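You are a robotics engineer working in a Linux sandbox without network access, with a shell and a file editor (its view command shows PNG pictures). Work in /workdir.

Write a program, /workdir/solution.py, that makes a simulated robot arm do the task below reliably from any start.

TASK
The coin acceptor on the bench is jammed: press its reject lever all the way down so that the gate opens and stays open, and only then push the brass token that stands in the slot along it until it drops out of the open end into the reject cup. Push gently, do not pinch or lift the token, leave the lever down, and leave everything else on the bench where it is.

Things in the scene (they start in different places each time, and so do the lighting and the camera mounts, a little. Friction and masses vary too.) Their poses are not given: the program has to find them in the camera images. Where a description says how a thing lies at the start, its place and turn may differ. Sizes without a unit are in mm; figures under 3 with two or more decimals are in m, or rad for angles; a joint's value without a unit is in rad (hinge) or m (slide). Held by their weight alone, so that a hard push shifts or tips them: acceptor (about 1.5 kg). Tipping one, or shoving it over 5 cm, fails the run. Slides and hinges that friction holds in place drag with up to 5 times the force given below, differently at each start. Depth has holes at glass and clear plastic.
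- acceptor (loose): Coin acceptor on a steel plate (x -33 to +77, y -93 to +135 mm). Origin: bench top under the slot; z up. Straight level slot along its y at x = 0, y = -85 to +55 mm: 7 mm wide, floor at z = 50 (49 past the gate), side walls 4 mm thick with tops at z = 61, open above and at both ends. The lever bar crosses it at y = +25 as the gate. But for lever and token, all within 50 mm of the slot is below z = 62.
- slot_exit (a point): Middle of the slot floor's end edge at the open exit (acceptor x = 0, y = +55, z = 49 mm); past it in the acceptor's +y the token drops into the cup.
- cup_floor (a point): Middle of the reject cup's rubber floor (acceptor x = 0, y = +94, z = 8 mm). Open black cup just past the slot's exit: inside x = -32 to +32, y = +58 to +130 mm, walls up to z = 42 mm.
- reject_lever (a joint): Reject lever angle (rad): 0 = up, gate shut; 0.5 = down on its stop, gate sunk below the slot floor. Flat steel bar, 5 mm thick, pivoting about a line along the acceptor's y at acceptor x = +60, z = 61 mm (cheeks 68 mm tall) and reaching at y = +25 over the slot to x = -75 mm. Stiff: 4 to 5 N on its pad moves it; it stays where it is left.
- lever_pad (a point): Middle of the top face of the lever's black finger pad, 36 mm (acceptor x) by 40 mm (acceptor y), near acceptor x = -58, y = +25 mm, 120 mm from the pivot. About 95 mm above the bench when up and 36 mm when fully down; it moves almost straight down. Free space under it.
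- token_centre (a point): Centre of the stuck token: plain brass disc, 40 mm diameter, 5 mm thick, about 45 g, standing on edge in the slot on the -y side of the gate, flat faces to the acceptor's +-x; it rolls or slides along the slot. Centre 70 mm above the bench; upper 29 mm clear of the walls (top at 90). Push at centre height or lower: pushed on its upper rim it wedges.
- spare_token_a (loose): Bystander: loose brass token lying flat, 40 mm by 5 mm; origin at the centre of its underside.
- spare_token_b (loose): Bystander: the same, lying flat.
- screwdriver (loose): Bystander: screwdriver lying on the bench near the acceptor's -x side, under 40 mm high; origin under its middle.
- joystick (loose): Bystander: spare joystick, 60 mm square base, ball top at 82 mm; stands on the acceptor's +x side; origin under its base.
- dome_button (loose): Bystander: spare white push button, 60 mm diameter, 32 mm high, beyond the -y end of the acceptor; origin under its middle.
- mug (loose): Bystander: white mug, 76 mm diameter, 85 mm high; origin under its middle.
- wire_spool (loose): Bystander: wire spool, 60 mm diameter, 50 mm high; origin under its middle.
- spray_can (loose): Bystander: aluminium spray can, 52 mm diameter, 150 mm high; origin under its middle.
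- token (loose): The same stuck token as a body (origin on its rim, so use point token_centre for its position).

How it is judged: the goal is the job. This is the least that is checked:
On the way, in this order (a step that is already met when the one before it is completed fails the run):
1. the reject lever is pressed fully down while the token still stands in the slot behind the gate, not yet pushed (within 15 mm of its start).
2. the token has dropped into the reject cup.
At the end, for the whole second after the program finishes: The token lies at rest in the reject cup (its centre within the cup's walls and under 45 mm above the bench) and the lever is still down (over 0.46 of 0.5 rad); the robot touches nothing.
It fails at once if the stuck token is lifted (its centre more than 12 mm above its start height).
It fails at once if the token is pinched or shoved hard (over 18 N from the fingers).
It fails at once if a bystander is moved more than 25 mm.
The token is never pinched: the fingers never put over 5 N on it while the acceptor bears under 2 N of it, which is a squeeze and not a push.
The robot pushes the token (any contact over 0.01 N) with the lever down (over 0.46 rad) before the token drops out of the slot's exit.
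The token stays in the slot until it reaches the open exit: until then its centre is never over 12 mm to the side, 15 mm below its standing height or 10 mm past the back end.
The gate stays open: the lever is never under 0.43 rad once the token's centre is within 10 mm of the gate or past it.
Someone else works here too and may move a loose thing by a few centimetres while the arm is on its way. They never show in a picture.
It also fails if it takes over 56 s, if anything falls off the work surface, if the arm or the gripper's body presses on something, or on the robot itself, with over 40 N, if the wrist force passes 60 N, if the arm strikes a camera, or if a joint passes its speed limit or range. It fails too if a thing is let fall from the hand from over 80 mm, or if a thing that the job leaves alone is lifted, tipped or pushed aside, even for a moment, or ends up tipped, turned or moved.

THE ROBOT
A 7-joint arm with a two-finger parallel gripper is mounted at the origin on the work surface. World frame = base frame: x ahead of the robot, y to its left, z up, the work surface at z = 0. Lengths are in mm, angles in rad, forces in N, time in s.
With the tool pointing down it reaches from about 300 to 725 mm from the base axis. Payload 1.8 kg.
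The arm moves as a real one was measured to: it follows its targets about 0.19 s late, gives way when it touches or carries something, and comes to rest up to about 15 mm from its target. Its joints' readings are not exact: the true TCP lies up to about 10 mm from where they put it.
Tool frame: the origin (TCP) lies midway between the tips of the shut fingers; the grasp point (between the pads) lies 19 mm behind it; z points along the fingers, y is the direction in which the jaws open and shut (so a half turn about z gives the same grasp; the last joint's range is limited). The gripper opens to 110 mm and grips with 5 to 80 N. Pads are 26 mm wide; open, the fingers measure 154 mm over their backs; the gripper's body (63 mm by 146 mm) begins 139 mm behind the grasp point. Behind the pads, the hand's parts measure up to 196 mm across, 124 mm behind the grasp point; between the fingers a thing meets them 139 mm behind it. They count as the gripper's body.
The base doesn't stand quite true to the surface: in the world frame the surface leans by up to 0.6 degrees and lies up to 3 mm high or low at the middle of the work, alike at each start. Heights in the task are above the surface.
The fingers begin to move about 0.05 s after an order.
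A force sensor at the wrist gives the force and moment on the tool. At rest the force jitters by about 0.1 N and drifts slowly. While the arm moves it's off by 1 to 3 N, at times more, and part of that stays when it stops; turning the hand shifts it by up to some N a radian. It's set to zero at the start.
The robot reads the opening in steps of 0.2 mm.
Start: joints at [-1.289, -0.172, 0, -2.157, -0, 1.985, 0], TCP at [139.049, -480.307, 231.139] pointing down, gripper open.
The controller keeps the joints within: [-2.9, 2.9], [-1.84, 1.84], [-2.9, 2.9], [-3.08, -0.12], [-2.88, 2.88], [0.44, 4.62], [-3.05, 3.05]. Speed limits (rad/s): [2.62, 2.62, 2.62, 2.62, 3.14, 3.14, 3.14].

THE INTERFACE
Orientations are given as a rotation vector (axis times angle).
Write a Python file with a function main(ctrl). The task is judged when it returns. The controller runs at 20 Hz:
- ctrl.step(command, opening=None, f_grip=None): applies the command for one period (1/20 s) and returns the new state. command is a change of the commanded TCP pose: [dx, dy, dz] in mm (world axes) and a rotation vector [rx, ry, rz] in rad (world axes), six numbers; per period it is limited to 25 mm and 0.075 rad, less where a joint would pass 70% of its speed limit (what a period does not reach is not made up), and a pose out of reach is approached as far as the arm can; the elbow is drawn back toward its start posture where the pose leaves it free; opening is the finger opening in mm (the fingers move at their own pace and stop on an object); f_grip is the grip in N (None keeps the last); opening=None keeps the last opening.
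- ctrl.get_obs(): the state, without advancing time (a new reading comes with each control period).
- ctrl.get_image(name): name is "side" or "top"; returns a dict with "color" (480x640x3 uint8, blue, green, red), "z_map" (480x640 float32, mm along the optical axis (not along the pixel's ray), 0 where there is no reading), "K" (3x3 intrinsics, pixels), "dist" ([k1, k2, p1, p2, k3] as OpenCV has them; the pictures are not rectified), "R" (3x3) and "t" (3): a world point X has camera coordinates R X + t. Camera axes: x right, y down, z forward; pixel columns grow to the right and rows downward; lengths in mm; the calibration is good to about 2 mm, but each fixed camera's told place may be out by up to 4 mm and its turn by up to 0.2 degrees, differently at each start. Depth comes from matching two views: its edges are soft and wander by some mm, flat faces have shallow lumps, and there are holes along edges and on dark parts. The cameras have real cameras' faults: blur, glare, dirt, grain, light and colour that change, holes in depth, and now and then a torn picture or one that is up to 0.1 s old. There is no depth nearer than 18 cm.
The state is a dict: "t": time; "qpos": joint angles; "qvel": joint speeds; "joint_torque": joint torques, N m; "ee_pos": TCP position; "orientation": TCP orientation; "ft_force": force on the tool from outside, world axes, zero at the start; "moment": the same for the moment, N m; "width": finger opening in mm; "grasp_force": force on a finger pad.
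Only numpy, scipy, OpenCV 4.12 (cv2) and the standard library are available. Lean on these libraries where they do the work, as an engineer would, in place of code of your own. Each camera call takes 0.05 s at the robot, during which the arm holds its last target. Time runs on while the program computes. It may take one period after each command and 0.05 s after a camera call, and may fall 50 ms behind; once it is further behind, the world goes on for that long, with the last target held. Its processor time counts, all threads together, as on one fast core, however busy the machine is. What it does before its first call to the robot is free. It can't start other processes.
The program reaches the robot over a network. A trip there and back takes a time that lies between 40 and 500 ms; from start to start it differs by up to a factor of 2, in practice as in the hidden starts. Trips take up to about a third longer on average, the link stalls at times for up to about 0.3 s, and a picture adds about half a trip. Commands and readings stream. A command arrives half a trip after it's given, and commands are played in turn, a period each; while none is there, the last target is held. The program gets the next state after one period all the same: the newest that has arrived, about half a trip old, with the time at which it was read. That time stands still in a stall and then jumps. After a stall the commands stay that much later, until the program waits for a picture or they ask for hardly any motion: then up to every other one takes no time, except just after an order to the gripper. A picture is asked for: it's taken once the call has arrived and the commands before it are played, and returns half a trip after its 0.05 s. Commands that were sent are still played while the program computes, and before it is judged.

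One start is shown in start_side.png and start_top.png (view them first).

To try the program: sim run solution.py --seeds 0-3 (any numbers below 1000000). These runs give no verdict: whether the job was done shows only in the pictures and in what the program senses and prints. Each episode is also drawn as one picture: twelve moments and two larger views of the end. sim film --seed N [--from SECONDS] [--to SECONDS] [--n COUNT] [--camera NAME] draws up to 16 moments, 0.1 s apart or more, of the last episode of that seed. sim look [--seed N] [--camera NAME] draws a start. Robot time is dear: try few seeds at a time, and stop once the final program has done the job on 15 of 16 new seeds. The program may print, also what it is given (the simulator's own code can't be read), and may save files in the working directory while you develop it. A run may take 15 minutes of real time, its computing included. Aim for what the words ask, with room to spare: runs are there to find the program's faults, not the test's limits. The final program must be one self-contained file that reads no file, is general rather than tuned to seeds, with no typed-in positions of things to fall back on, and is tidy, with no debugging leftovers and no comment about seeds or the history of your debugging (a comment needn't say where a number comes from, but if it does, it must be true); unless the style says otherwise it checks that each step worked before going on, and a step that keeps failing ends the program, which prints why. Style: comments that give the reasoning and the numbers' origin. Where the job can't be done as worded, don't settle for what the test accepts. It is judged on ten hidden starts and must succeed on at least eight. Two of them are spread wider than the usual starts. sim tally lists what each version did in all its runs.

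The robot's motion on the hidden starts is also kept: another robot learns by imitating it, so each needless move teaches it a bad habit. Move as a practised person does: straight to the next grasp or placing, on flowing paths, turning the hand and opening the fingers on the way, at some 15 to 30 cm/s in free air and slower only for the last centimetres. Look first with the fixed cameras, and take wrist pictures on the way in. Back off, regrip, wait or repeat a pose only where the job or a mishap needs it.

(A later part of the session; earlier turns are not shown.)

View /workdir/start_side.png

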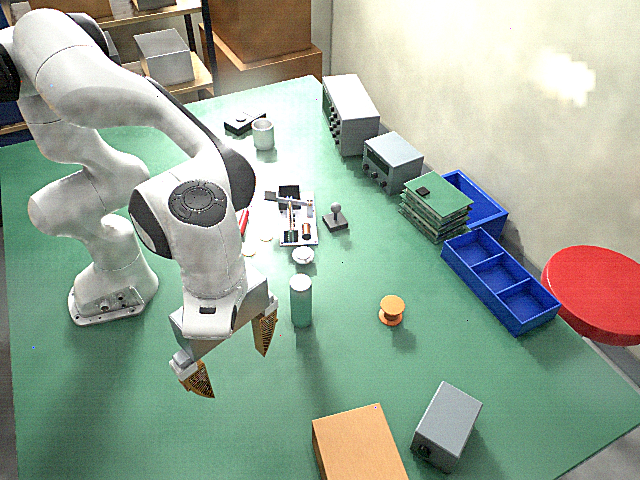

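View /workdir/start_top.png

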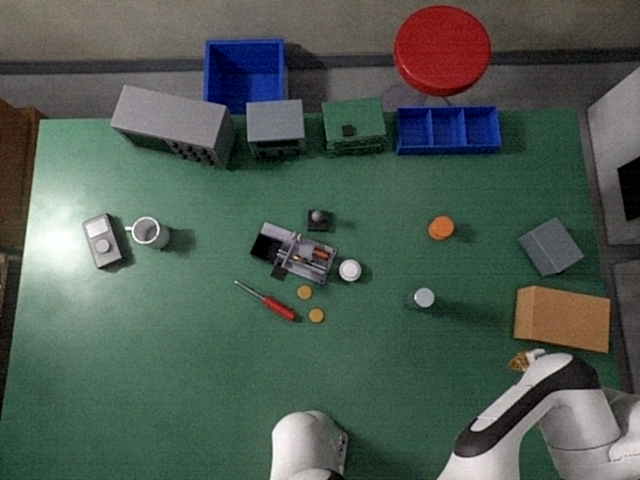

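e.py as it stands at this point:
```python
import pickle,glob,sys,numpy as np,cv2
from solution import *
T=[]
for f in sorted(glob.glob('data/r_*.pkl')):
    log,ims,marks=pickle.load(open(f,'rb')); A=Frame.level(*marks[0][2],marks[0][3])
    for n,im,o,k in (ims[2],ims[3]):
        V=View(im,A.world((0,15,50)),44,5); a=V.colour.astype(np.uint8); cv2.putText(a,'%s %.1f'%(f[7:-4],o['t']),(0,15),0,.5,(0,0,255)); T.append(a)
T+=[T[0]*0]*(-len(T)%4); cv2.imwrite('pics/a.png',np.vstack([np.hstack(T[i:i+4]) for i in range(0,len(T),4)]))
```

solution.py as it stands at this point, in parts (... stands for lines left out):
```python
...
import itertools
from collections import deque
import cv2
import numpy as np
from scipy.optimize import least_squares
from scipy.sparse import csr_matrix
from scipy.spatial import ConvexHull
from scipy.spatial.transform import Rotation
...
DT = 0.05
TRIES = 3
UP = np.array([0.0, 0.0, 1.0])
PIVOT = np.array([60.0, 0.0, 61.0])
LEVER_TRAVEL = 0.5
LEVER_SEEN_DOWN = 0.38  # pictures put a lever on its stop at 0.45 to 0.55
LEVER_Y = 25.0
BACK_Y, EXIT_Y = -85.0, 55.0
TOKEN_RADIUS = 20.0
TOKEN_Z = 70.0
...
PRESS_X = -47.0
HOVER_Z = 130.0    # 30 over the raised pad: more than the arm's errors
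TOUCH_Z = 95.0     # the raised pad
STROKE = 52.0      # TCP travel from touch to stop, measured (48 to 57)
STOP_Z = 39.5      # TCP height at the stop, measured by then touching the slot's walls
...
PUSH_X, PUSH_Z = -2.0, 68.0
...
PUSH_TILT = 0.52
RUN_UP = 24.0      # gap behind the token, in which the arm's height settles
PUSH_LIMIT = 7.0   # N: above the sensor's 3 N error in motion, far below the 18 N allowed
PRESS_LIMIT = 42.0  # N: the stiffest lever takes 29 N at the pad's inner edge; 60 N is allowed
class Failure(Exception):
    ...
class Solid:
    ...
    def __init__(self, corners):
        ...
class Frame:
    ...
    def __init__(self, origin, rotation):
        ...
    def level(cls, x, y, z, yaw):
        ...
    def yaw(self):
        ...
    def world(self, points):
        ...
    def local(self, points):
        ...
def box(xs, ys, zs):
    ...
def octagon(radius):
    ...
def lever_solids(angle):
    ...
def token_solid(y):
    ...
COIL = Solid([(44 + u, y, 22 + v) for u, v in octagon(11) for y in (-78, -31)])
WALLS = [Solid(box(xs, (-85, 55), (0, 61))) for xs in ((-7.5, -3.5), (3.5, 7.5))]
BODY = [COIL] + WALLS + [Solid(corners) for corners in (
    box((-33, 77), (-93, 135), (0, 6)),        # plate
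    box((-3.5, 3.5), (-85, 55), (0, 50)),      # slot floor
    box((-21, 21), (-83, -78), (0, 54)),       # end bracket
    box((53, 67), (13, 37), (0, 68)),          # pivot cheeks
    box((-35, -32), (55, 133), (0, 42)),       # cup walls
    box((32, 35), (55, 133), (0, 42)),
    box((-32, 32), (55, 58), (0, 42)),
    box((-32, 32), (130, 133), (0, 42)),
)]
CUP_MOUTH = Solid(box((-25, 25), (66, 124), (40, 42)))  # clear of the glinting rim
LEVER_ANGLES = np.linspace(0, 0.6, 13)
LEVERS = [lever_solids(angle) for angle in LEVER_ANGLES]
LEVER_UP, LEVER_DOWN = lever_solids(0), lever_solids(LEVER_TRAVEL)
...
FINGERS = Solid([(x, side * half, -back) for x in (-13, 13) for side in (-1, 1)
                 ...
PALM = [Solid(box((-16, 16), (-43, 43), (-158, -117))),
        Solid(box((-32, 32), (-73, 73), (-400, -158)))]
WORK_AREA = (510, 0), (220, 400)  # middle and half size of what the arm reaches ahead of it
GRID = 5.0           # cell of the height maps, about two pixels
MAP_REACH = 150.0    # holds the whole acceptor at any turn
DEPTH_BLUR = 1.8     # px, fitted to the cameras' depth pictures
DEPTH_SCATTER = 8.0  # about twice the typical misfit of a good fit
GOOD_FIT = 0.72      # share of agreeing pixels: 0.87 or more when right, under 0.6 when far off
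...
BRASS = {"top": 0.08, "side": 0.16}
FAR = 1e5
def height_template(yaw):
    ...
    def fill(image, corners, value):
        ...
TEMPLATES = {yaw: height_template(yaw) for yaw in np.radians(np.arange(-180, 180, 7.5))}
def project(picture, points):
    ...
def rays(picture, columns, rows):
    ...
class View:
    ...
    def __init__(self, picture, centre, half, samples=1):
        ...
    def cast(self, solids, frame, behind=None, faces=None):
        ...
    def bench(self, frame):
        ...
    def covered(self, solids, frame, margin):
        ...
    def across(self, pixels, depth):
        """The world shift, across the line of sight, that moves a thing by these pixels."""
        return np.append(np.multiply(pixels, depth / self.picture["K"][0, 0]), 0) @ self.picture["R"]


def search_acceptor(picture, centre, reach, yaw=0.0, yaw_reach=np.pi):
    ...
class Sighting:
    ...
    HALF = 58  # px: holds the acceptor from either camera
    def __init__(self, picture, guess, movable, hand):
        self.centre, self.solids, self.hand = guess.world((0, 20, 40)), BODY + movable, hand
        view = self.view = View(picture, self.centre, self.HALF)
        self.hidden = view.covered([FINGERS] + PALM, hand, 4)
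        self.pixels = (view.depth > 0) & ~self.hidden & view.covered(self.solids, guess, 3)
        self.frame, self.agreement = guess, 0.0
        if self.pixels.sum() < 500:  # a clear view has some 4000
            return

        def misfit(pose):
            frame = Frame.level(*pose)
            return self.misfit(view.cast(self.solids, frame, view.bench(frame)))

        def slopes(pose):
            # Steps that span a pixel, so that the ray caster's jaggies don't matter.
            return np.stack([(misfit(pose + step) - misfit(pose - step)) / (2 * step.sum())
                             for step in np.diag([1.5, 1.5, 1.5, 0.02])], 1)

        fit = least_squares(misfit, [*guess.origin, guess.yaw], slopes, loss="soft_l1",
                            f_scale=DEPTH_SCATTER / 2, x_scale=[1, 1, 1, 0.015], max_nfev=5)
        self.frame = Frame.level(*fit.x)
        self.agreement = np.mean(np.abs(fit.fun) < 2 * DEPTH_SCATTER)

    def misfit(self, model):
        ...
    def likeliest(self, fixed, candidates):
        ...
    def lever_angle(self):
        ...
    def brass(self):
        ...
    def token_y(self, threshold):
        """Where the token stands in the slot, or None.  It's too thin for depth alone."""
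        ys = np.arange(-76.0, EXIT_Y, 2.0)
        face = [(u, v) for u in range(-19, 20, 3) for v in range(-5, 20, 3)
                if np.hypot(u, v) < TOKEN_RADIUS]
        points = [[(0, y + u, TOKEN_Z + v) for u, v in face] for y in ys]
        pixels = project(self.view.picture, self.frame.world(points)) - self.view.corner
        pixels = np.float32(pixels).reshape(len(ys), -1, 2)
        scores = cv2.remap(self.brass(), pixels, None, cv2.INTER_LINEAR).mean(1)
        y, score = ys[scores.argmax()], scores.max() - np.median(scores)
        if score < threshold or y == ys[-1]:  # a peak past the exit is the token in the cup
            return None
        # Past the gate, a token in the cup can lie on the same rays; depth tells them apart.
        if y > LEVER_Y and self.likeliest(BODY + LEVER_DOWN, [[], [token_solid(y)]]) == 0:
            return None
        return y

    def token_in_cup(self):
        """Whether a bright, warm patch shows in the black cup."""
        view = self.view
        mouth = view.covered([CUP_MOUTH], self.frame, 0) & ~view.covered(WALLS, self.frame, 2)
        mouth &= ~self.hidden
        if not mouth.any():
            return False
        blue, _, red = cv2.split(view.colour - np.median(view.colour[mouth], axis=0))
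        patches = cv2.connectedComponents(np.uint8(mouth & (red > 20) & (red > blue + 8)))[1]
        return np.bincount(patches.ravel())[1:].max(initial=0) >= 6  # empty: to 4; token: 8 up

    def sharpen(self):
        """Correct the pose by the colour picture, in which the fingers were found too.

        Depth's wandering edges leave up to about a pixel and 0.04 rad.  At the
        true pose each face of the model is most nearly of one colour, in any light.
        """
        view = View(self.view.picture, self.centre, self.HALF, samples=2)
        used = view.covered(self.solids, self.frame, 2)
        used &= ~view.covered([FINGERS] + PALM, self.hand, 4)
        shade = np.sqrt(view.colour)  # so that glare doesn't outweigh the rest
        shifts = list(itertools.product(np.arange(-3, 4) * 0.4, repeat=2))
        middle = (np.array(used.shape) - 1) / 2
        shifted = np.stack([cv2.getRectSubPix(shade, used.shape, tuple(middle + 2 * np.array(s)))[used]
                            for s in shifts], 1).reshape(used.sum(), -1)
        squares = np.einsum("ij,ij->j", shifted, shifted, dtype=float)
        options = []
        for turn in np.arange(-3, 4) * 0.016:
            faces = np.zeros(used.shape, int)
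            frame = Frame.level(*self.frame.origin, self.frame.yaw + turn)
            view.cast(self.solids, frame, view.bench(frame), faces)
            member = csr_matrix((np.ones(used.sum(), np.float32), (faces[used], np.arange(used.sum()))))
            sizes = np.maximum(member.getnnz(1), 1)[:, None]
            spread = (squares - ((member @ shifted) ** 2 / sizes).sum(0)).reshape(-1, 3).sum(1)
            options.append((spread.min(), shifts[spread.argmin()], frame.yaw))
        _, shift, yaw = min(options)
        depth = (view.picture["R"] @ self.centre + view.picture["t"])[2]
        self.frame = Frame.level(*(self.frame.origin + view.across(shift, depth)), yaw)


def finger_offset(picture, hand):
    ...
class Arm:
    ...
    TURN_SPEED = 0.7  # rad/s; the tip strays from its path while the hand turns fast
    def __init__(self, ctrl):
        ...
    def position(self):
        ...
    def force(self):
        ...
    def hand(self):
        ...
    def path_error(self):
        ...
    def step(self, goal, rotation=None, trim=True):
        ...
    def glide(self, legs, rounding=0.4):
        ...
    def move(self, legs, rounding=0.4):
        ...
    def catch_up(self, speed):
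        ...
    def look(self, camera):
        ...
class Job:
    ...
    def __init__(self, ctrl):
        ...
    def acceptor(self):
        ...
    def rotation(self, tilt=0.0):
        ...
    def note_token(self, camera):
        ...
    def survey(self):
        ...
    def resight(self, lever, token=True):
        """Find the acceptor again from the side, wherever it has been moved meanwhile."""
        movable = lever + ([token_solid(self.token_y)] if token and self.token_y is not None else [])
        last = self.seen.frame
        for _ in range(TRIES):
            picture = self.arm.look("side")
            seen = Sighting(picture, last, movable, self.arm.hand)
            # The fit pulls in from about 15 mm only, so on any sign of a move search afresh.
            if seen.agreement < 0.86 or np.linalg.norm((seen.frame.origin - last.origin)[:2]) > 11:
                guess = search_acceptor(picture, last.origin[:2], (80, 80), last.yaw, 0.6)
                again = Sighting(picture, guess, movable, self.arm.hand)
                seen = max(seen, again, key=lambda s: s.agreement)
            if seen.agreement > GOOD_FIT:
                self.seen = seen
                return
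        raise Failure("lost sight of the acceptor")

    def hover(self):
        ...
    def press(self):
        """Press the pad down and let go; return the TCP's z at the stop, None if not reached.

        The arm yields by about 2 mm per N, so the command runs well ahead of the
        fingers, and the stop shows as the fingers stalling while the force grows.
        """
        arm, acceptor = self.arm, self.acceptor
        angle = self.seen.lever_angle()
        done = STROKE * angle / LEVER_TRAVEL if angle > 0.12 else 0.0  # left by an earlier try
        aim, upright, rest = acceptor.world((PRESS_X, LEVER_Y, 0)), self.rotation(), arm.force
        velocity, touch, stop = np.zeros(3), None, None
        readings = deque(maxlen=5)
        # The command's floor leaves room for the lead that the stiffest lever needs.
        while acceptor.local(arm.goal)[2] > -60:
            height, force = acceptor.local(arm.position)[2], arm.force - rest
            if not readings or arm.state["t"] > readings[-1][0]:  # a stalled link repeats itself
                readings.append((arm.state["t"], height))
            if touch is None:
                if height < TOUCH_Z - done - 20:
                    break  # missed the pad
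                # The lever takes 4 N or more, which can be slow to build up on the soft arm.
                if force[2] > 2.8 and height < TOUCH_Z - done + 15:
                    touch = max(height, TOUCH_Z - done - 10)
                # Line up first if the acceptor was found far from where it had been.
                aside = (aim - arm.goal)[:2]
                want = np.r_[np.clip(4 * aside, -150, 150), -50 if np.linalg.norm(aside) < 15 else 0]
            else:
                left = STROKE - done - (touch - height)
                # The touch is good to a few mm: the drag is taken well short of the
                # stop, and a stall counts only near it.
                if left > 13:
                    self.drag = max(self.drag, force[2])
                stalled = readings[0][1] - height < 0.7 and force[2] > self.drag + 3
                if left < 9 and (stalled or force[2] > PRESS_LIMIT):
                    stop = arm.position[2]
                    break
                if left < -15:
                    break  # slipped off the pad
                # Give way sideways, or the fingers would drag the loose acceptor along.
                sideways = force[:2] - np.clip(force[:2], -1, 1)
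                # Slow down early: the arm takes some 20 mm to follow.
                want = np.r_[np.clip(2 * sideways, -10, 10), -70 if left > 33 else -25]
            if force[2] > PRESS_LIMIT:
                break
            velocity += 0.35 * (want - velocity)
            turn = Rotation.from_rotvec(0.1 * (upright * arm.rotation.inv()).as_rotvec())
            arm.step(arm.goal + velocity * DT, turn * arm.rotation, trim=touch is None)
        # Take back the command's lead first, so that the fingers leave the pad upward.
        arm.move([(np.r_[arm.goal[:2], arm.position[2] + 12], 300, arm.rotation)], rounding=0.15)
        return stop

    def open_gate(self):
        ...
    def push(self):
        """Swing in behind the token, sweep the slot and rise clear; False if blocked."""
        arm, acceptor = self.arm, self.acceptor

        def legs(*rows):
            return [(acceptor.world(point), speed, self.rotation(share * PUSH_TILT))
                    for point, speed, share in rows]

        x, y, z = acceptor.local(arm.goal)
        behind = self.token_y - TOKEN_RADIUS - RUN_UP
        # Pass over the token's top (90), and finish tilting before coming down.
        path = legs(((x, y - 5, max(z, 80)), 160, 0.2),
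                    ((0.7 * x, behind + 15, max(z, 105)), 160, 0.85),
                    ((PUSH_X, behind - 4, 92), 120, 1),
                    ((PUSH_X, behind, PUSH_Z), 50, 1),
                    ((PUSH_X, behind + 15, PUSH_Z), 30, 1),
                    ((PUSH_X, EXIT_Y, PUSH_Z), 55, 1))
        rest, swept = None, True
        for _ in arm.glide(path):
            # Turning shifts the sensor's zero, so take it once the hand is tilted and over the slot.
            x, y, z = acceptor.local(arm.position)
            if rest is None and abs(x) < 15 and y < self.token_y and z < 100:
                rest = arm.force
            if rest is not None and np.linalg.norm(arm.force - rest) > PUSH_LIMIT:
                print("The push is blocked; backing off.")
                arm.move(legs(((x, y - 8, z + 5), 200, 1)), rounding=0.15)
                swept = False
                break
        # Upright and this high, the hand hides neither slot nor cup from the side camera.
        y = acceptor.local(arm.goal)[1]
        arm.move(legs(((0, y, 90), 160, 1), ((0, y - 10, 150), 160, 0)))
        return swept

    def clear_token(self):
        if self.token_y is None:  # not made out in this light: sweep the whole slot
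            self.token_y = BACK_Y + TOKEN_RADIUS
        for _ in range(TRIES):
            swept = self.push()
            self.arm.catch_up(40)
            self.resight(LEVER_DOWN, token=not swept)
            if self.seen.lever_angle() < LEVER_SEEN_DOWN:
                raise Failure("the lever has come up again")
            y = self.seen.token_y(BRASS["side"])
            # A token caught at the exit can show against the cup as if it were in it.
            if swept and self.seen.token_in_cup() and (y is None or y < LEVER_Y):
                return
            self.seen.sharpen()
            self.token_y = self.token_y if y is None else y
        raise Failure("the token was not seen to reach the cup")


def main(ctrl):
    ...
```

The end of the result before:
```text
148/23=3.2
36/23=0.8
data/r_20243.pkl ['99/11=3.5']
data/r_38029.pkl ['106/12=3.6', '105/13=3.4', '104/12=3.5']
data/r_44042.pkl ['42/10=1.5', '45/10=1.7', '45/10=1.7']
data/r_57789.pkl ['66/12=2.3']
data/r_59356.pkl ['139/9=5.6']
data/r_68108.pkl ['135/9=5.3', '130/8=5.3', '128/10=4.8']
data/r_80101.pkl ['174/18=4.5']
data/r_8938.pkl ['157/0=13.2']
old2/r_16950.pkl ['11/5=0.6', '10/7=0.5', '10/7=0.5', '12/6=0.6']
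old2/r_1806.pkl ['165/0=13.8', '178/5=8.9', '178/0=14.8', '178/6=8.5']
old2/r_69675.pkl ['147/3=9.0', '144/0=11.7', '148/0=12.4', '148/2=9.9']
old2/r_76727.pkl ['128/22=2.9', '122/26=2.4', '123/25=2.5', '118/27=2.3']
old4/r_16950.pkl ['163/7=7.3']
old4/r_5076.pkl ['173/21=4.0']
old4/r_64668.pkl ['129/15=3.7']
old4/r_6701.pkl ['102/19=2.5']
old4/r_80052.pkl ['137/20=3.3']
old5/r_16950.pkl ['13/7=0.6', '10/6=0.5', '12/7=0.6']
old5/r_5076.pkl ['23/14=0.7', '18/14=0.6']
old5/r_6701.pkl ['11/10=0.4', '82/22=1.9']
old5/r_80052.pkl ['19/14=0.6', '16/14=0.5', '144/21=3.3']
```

```bash
cd /workdir; python3 - <<'E'
s=open('solution.py').read()
def rep(a,b):
    global s
    assert a in s,a
    s=s.replace(a,b)
a=s.index("        blue, _, red = cv2.split(view.colour - np.median"); b=s.index("    def sharpen")
s=s[:a]+'''        red = view.colour[..., 2] - np.median(view.colour[mouth, 2])
        grain = np.percentile(np.abs(red[mouth]), 70)
        peak = cv2.GaussianBlur(np.float32(red * mouth), (0, 0), 1.2).max()
        # In test pictures an empty cup reached 0.7 of this bound, a token 1.3 or more.
        return peak > 14 + 1.7 * grain

'''+s[b:]
rep("a bright, warm patch shows","a bright patch shows")
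rep('''            # A token caught at the exit can show against the cup as if it were in it.
            if swept and self.seen.token_in_cup() and (y is None or y < LEVER_Y):''','''            # The slot must be empty too: a token caught at the exit shows against the cup.
            if swept and y is None and self.seen.token_in_cup():''')
rep('''        return np.append(np.multiply(pixels, depth / self.picture["K"][0, 0]), 0) @ self.picture["R"]''','''        shift = np.multiply(pixels, depth / self.picture["K"][0, 0])
        return np.append(shift, 0) @ self.picture["R"]''')
rep('''        shifted = np.stack([cv2.getRectSubPix(shade, used.shape, tuple(middle + 2 * np.array(s)))[used]
                            for s in shifts], 1).reshape(used.sum(), -1)
''','''        count = used.sum()
        shifted = np.stack([cv2.getRectSubPix(shade, used.shape, tuple(place))[used]
                            for place in middle + 2 * np.array(shifts)], 1).reshape(count, -1)
''')
rep("np.ones(used.sum(), np.float32), (faces[used], np.arange(used.sum()))","np.ones(count, np.float32), (faces[used], np.arange(count))")
rep('''        movable = lever + ([token_solid(self.token_y)] if token and self.token_y is not None else [])
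''','''        token = token and self.token_y is not None
        movable = lever + ([token_solid(self.token_y)] if token else [])
''')
rep('''                want = np.r_[np.clip(4 * aside, -150, 150), -50 if np.linalg.norm(aside) < 15 else 0]''','''                lined_up = np.linalg.norm(aside) < 15
                want = np.r_[np.clip(4 * aside, -150, 150), -50 if lined_up else 0]''')
rep("# Turning shifts the sensor's zero, so take it once the hand is tilted and over the slot.","# Turning shifts the sensor's zero, so take it when tilted and over the slot.")
rep('''        self.centre, self.solids''','''        self.centre, self.solids''')
open('solution.py','w').write(s)
E
cat > mont.py <<'E'
import cv2,numpy as np,glob,sys,os
T=[]
for s in range(int(sys.argv[1]),int(sys.argv[2])+1):
    a=cv2.imread(max(glob.glob('pics/film_*_%d.png'%s),key=os.path.getmtime)); a=cv2.resize(a[675+135:675+295,600+220:600+380],None,fx=3,fy=3,interpolation=cv2.INTER_CUBIC); cv2.putText(a,str(s),(5,25),0,.8,(0,0,255),2); T.append(a)
cv2.imwrite('pics/a.png',np.vstack([np.hstack(T[i:i+4]) for i in range(0,len(T),4)]))
E
sim run solution.py --seeds 100-107 | grep -v -e drawn -e printed; python3 mont.py 100 107
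```

View /workdir/pics/a.png

```text
seed 100: ran (20.19 s, 0.88 s of it while the program computed)
  peaks (forces smoothed over 0.04 s; joint_speed as a share of its limit): {'wrist_N': 19.72, 'joint_speed': 0.48}
    Done: the lever is down and the token is in the cup.
seed 101: ran (15.64 s, 0.68 s of it while the program computed)
  peaks (forces smoothed over 0.04 s; joint_speed as a share of its limit): {'wrist_N': 23.51, 'joint_speed': 0.29}
    Done: the lever is down and the token is in the cup.
seed 102: ran (15.52 s, 0.67 s of it while the program computed)
  peaks (forces smoothed over 0.04 s; joint_speed as a share of its limit): {'wrist_N': 21.6, 'joint_speed': 0.36}
    Done: the lever is down and the token is in the cup.
seed 103: ran (16.57 s, 0.69 s of it while the program computed)
  peaks (forces smoothed over 0.04 s; joint_speed as a share of its limit): {'wrist_N': 26.32, 'joint_speed': 0.28}
    Done: the lever is down and the token is in the cup.
seed 104: ran (14.43 s, 0.57 s of it while the program computed)
  peaks (forces smoothed over 0.04 s; joint_speed as a share of its limit): {'wrist_N': 22.1, 'joint_speed': 0.42}
    Done: the lever is down and the token is in the cup.
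seed 105: ran (15.72 s, 0.42 s of it while the program computed)
  peaks (forces smoothed over 0.04 s; joint_speed as a share of its limit): {'wrist_N': 22.81, 'joint_speed': 0.34}
    Done: the lever is down and the token is in the cup.
seed 106: ran (15.79 s, 0.59 s of it while the program computed)
  peaks (forces smoothed over 0.04 s; joint_speed as a share of its limit): {'wrist_N': 20.34, 'joint_speed': 0.32}
    Done: the lever is down and the token is in the cup.
seed 107: ran (16.07 s, 0.76 s of it while the program computed)
  peaks (forces smoothed over 0.04 s; joint_speed as a share of its limit): {'wrist_N': 21.41, 'joint_speed': 0.3}
    Done: the lever is down and the token is in the cup.
8 run
```

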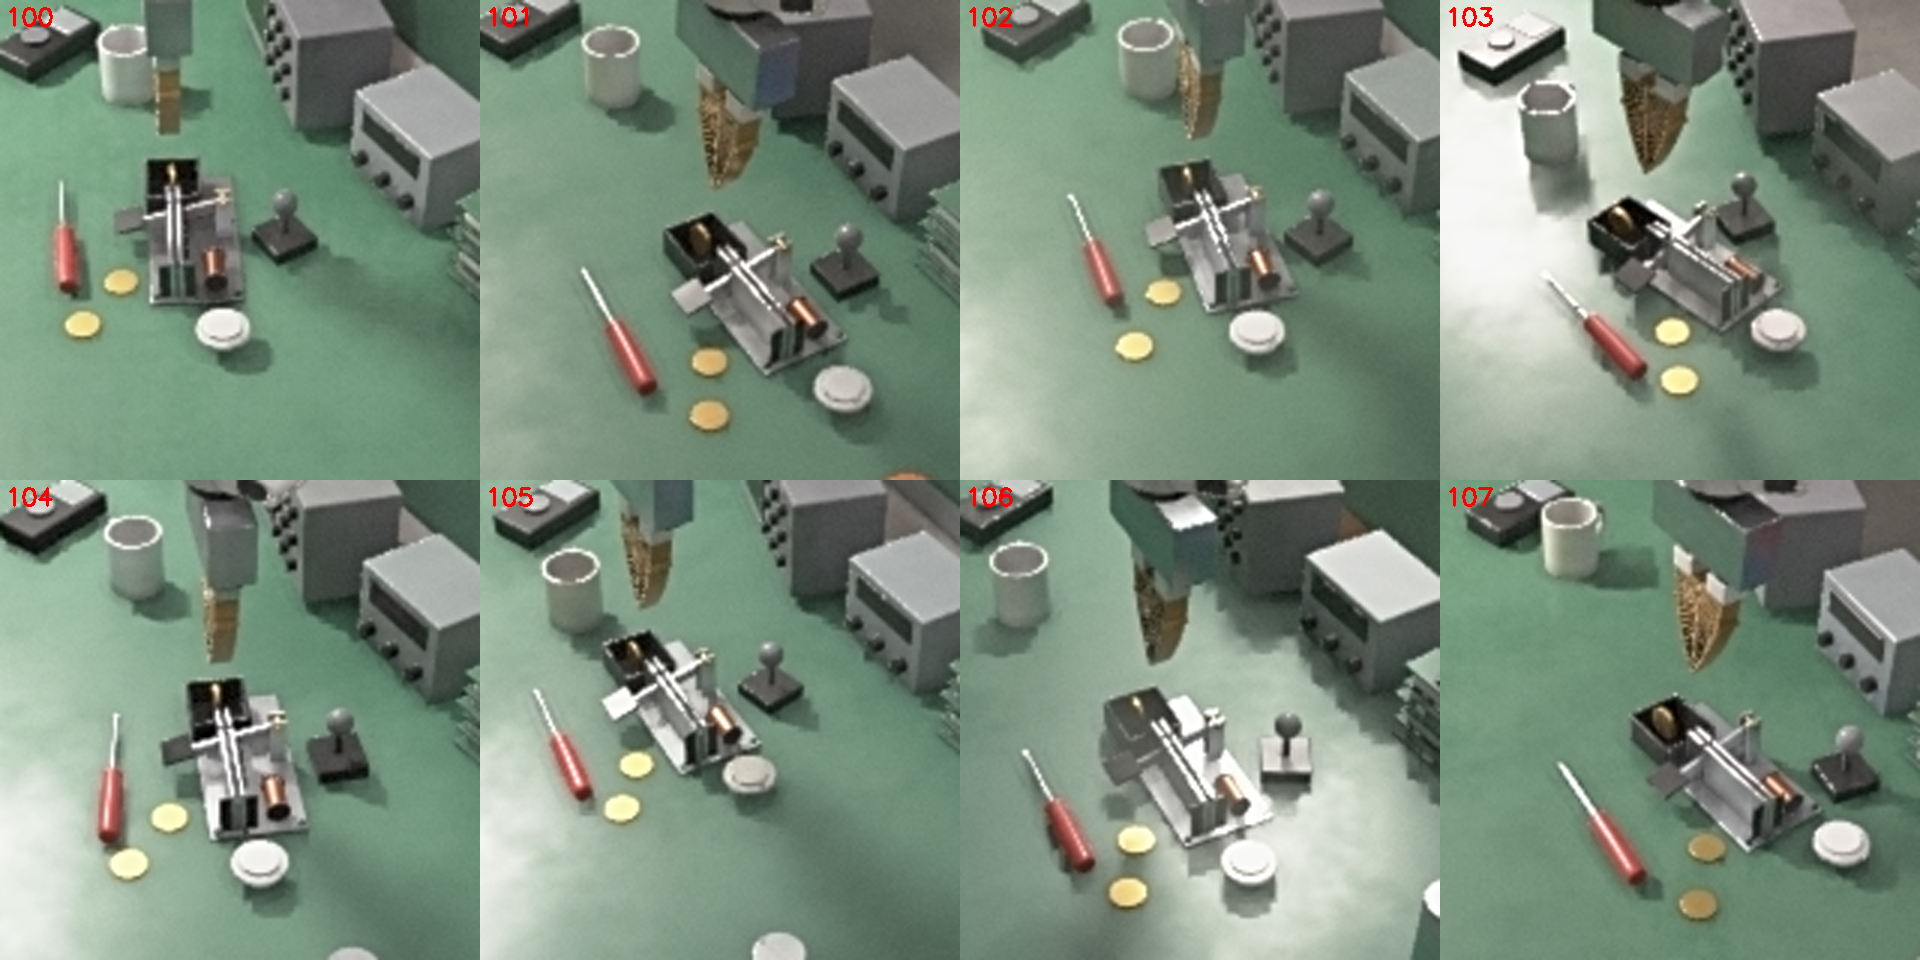

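```bash
cd /workdir; sim film --seed 100 --from 2 --to 12.5 --n 16 --camera side; sim tally | tail -4
```

```text
picture: /workdir/pics/part_1_100.png
version 9, dev.py: 8 runs, on seeds 9-16; peak wrist force 29 N, highest fall 49 mm, largest shift of a thing to be left alone 0 mm
version 10, inj.py: 2 runs, on seeds 20-21; peak wrist force 23 N, highest fall 17 mm, largest shift of a thing to be left alone 0 mm
version 11, inj.py: 1 runs, on seeds 21; peak wrist force 22 N, highest fall 35 mm, largest shift of a thing to be left alone 0 mm
version 12, solution.py as it stands: 8 runs, on seeds 100-107; peak wrist force 26 N, highest fall 51 mm, largest shift of a thing to be left alone 0 mm
```

View /workdir/pics/part_1_100.png

```bash
cd /workdir; cat > tr.txt <<'E'

_p,_r=Job.press,Job.resight
def press(s):
    print('lever',s.seen.lever_angle(),'offset',s.offset.round(1)); A=s.acceptor; st=s.arm.step; L=[]
    def step(*a,**k):
        st(*a,**k); L.append((s.arm.state['t'],*A.local(s.arm.position),A.local(s.arm.goal)[2],*(s.arm.force@A.axes)))
    s.arm.step=step; r=_p(s); s.arm.step=st
    np.set_printoptions(suppress=True,precision=1); print(np.array(L)[::3]); print('stop',r,s.drag); return r
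def resight(s,*a,**k):
    _r(s,*a,**k); print('seen',s.arm.state['t'],s.seen.frame.origin.round(1),round(s.seen.frame.yaw,3),s.seen.agreement,s.seen.lever_angle())
_s=Job.survey
def survey(s):
    _s(s); print('top',s.seen.frame.origin.round(1),s.seen.frame.yaw,s.token_y)
Job.press,Job.resight,Job.survey=press,resight,survey
E
cat solution.py tr.txt > tr.py; sim run tr.py --seeds 100
```

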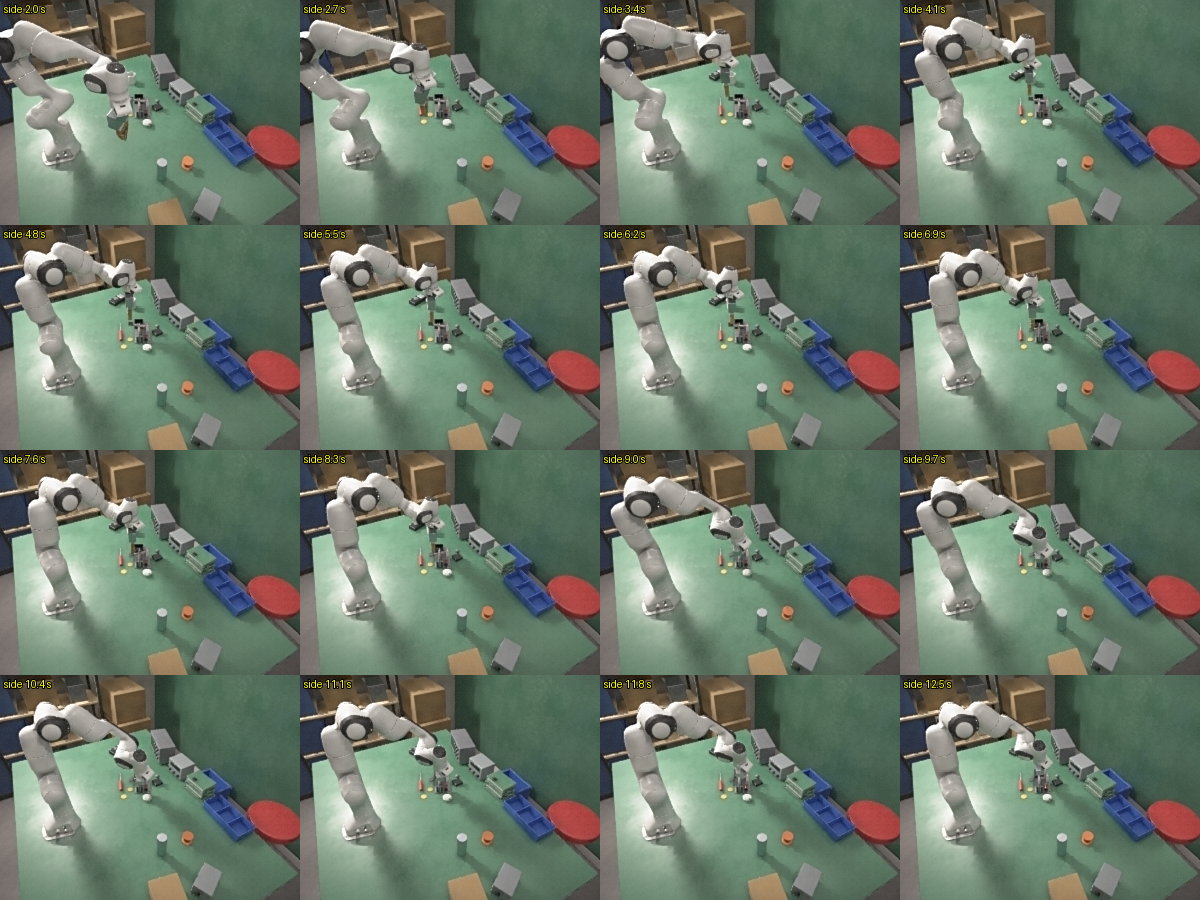

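```text
seed 100: ran (15.31 s, 0.89 s of it while the program computed)
  peaks (forces smoothed over 0.04 s; joint_speed as a share of its limit): {'wrist_N': 20.43, 'joint_speed': 0.48}
  printed:
    top [5.297e+02 1.138e+02 5.000e-01] -0.3924931677557409 -24.0
    seen 4.4583 [528.  113.9  -1.2] -0.385 0.9066227889757301 0.049999999999999996
    lever 0.049999999999999996 offset [-7.6 -0.4 -4. ]
    [[  4.8 -59.3  20.3 126.1 126.8   0.9   1.3   0.1]
     [  4.9 -59.1  20.1 126.1 121.5   0.2   1.2  -0. ]
     [  5.1 -56.5  19.6 126.4 114.6   0.1   1.3   0.1]
     [  5.2 -52.9  20.  123.7 107.3   0.8   1.5   0.3]
     [  5.4 -50.   21.8 116.7  99.8   0.3   1.5   0.6]
     [  5.5 -49.4  23.8 108.7  92.3   0.5   1.4   0.2]
     [  5.7 -49.   25.5 102.2  84.8   0.8   1.5   0.2]
     [  5.8 -47.8  26.8  95.4  77.3   0.6   1.6   0.6]
     [  6.  -46.5  27.   88.6  69.8  -2.    1.7   7.2]
     [  6.1 -46.8  27.2  87.6  61.4  -1.7   0.7   8.4]
     [  6.3 -47.3  27.2  85.2  51.5  -2.3   0.6   8.7]
     [  6.4 -48.7  27.3  77.6  41.1  -2.7   0.4   8.3]
     [  6.6 -49.7  27.5  67.   30.7  -3.   -0.1   8.6]
     [  6.7 -49.5  27.6  55.6  23.9  -1.7   0.6   7.9]
     [  6.9 -48.6  27.7  46.2  19.3  -1.9   1.7   8.4]
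     [  7.  -47.4  27.8  39.1  15.4  -3.2   0.3  14.1]
     [  7.2 -47.4  27.9  38.8  11.5  -4.   -1.8  16.4]
     [  7.3 -47.4  27.9  38.7  19.9  -4.   -1.4  18.1]
     [  7.5 -47.4  27.9  38.5  49.3  -4.6  -1.   19.4]]
    stop 41.58857831624582 9.527257307658587
    seen 7.7083 [528.2 115.6  -0.2] -0.4 0.9496937882764654 0.49999999999999994
    seen 13.875 [528.  114.7  -0.8] -0.427 0.9290397223293483 0.49999999999999994
    Done: the lever is down and the token is in the cup.
seed 100 drawn, picture: /workdir/pics/film_47_100.png
1 run
```

```bash
cd /workdir; cat > t7.py <<'E'
import pickle,glob,numpy as np,cv2
from solution import *
H=lambda o:Frame(o['ee_pos'],Rotation.from_rotvec(o['orientation']))
def gain(s,y,syn=False):
    v=s.view; base=v.cast(BODY+LEVER_DOWN,s.frame,v.bench(s.frame)); tk=v.cast([token_solid(y)],s.frame,base)
    a=s.misfit(base); b=s.misfit(tk); d=a-b
    return float((np.clip(a,-40,40)*d).sum()/(d*d).sum())
for f in sorted(glob.glob('data/r_*.pkl')+glob.glob('old[24]/r_*.pkl')):
    log,ims,marks=pickle.load(open(f,'rb')); A=Frame.level(*marks[0][2],marks[0][3]); r=[]
    for n,im,o,k in ims[3:]:
        s=Sighting(im,A,LEVER_DOWN,H(o)); r.append([round(gain(s,y),2) for y in (42,48,52)])
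    print(f,round(A.yaw,2),r)
E
python3 t7.py
```

```text
data/r_20243.pkl 0.26 [[-0.08, -0.06, -0.04]]
data/r_38029.pkl -0.21 [[0.04, 0.08, 0.11], [0.03, 0.07, 0.09], [0.12, 0.14, 0.15]]
data/r_44042.pkl -0.42 [[0.19, 0.18, 0.17], [0.09, 0.08, 0.08], [0.03, 0.03, 0.04]]
data/r_57789.pkl -0.43 [[0.37, 0.38, 0.38]]
data/r_59356.pkl 0.32 [[-0.01, -0.02, -0.02]]
data/r_68108.pkl -0.31 [[0.26, 0.26, 0.26], [0.2, 0.21, 0.21], [0.38, 0.3, 0.29]]
data/r_80101.pkl -0.12 [[0.09, 0.08, 0.08]]
data/r_8938.pkl -0.26 [[-0.12, -0.02, -0.01]]
old2/r_16950.pkl 0.42 [[0.43, 0.55, 0.59], [0.52, 0.62, 0.66], [0.44, 0.57, 0.56], [0.83, 0.73, 0.6]]
old2/r_1806.pkl -0.31 [[0.08, 0.11, 0.12], [0.48, 0.56, 0.58], [0.2, 0.21, 0.21], [0.13, 0.15, 0.18]]
old2/r_69675.pkl 0.09 [[0.05, 0.07, 0.08], [-0.09, -0.07, -0.05], [0.02, 0.06, 0.07], [-0.06, -0.01, 0.01]]
old2/r_76727.pkl -0.32 [[0.03, 0.04, 0.06], [-0.05, -0.0, 0.04], [0.16, 0.18, 0.2], [0.14, 0.15, 0.17]]
old4/r_16950.pkl 0.42 [[0.02, 0.03, 0.02]]
old4/r_5076.pkl -0.17 [[-0.2, -0.16, -0.12]]
old4/r_64668.pkl -0.11 [[-0.02, -0.01, -0.01]]
old4/r_6701.pkl 0.25 [[0.15, 0.13, 0.12]]
old4/r_80052.pkl -0.22 [[0.03, 0.05, 0.07]]
```

```bash
cd /workdir; python3 - <<'E'
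s=open('solution.py').read()
def rep(a,b):
    global s
    assert a in s,a
    s=s.replace(a,b)
rep("        ys = np.arange(-76.0, EXIT_Y, 2.0)\n","        # The slot's last 10 mm are left out: from the side they look like the cup behind.\n        ys = np.arange(BACK_Y + 9, EXIT_Y - 10, 2.0)\n")
rep("  # a peak past the exit is the token in the cup","  # the peak lies further on")
rep("            # The slot must be empty too: a token caught at the exit shows against the cup.\n","            # The slot must be empty too: a token near the exit shows against the cup.\n")
open('solution.py','w').write(s)
E
sim run solution.py --seeds 200-207 | grep -v -e drawn -e printed; python3 mont.py 200 207; cp pics/a.png pics/b1.png;  sim run solution.py --seeds 208-215 | grep -v -e drawn -e printed; python3 mont.py 208 215; sim tally | tail -1
```

View /workdir/pics/b1.png

View /workdir/pics/a.png

```text
seed 200: ran (15.16 s, 0.57 s of it while the program computed)
  peaks (forces smoothed over 0.04 s; joint_speed as a share of its limit): {'wrist_N': 20.71, 'joint_speed': 0.41}
    Done: the lever is down and the token is in the cup.
seed 201: ran (15.55 s, 0.61 s of it while the program computed)
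  peaks (forces smoothed over 0.04 s; joint_speed as a share of its limit): {'wrist_N': 26.99, 'joint_speed': 0.31}
    Done: the lever is down and the token is in the cup.
seed 202: ran (15.39 s, 0.57 s of it while the program computed)
  peaks (forces smoothed over 0.04 s; joint_speed as a share of its limit): {'wrist_N': 20.47, 'joint_speed': 0.36}
    Done: the lever is down and the token is in the cup.
seed 203: ran (14.68 s, 0.62 s of it while the program computed)
  peaks (forces smoothed over 0.04 s; joint_speed as a share of its limit): {'wrist_N': 25.91, 'joint_speed': 0.36}
    Done: the lever is down and the token is in the cup.
seed 204: ran (15.88 s, 0.68 s of it while the program computed)
  peaks (forces smoothed over 0.04 s; joint_speed as a share of its limit): {'wrist_N': 23.88, 'joint_speed': 0.35}
    Done: the lever is down and the token is in the cup.
seed 205: ran (6.61 s, 0.43 s of it while the program computed)
  peaks (forces smoothed over 0.04 s; joint_speed as a share of its limit): {'wrist_N': 2.68, 'joint_speed': 0.23}
    Stopped: the fingers don't show in the side pictures
seed 206: ran (15.34 s, 0.57 s of it while the program computed)
  peaks (forces smoothed over 0.04 s; joint_speed as a share of its limit): {'wrist_N': 23.9, 'joint_speed': 0.3}
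    Done: the lever is down and the token is in the cup.
seed 207: ran (15.14 s, 0.59 s of it while the program computed)
  peaks (forces smoothed over 0.04 s; joint_speed as a share of its limit): {'wrist_N': 21.73, 'joint_speed': 0.32}
    Done: the lever is down and the token is in the cup.
8 run
seed 208: ran (15.39 s, 0.7 s of it while the program computed)
  peaks (forces smoothed over 0.04 s; joint_speed as a share of its limit): {'wrist_N': 23.98, 'joint_speed': 0.37}
    Done: the lever is down and the token is in the cup.
seed 209: ran (30.28 s, 0.95 s of it while the program computed)
  peaks (forces smoothed over 0.04 s; joint_speed as a share of its limit): {'wrist_N': 28.18, 'joint_speed': 0.43}
    Done: the lever is down and the token is in the cup.
seed 210: ran (15.07 s, 0.59 s of it while the program computed)
  peaks (forces smoothed over 0.04 s; joint_speed as a share of its limit): {'wrist_N': 22.56, 'joint_speed': 0.32}
    Done: the lever is down and the token is in the cup.
seed 211: ran (15.39 s, 0.64 s of it while the program computed)
  peaks (forces smoothed over 0.04 s; joint_speed as a share of its limit): {'wrist_N': 24.53, 'joint_speed': 0.29}
    Done: the lever is down and the token is in the cup.
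seed 212: ran (15.92 s, 0.54 s of it while the program computed)
  peaks (forces smoothed over 0.04 s; joint_speed as a share of its limit): {'wrist_N': 23.54, 'joint_speed': 0.34}
    Done: the lever is down and the token is in the cup.
seed 213: ran (14.67 s, 0.64 s of it while the program computed)
  peaks (forces smoothed over 0.04 s; joint_speed as a share of its limit): {'wrist_N': 23.75, 'joint_speed': 0.34}
    Done: the lever is down and the token is in the cup.
seed 214: ran (15.31 s, 0.67 s of it while the program computed)
  peaks (forces smoothed over 0.04 s; joint_speed as a share of its limit): {'wrist_N': 21.05, 'joint_speed': 0.34}
    Done: the lever is down and the token is in the cup.
seed 215: ran (30.86 s, 0.97 s of it while the program computed)
  peaks (forces smoothed over 0.04 s; joint_speed as a share of its limit): {'wrist_N': 22.73, 'joint_speed': 0.49}
    Stopped: the token was not seen to reach the cup
8 run
version 14, solution.py as it stands: 16 runs, on seeds 200-215; peak wrist force 28 N, highest fall 47 mm, largest shift of a thing to be left alone 1 mm
```

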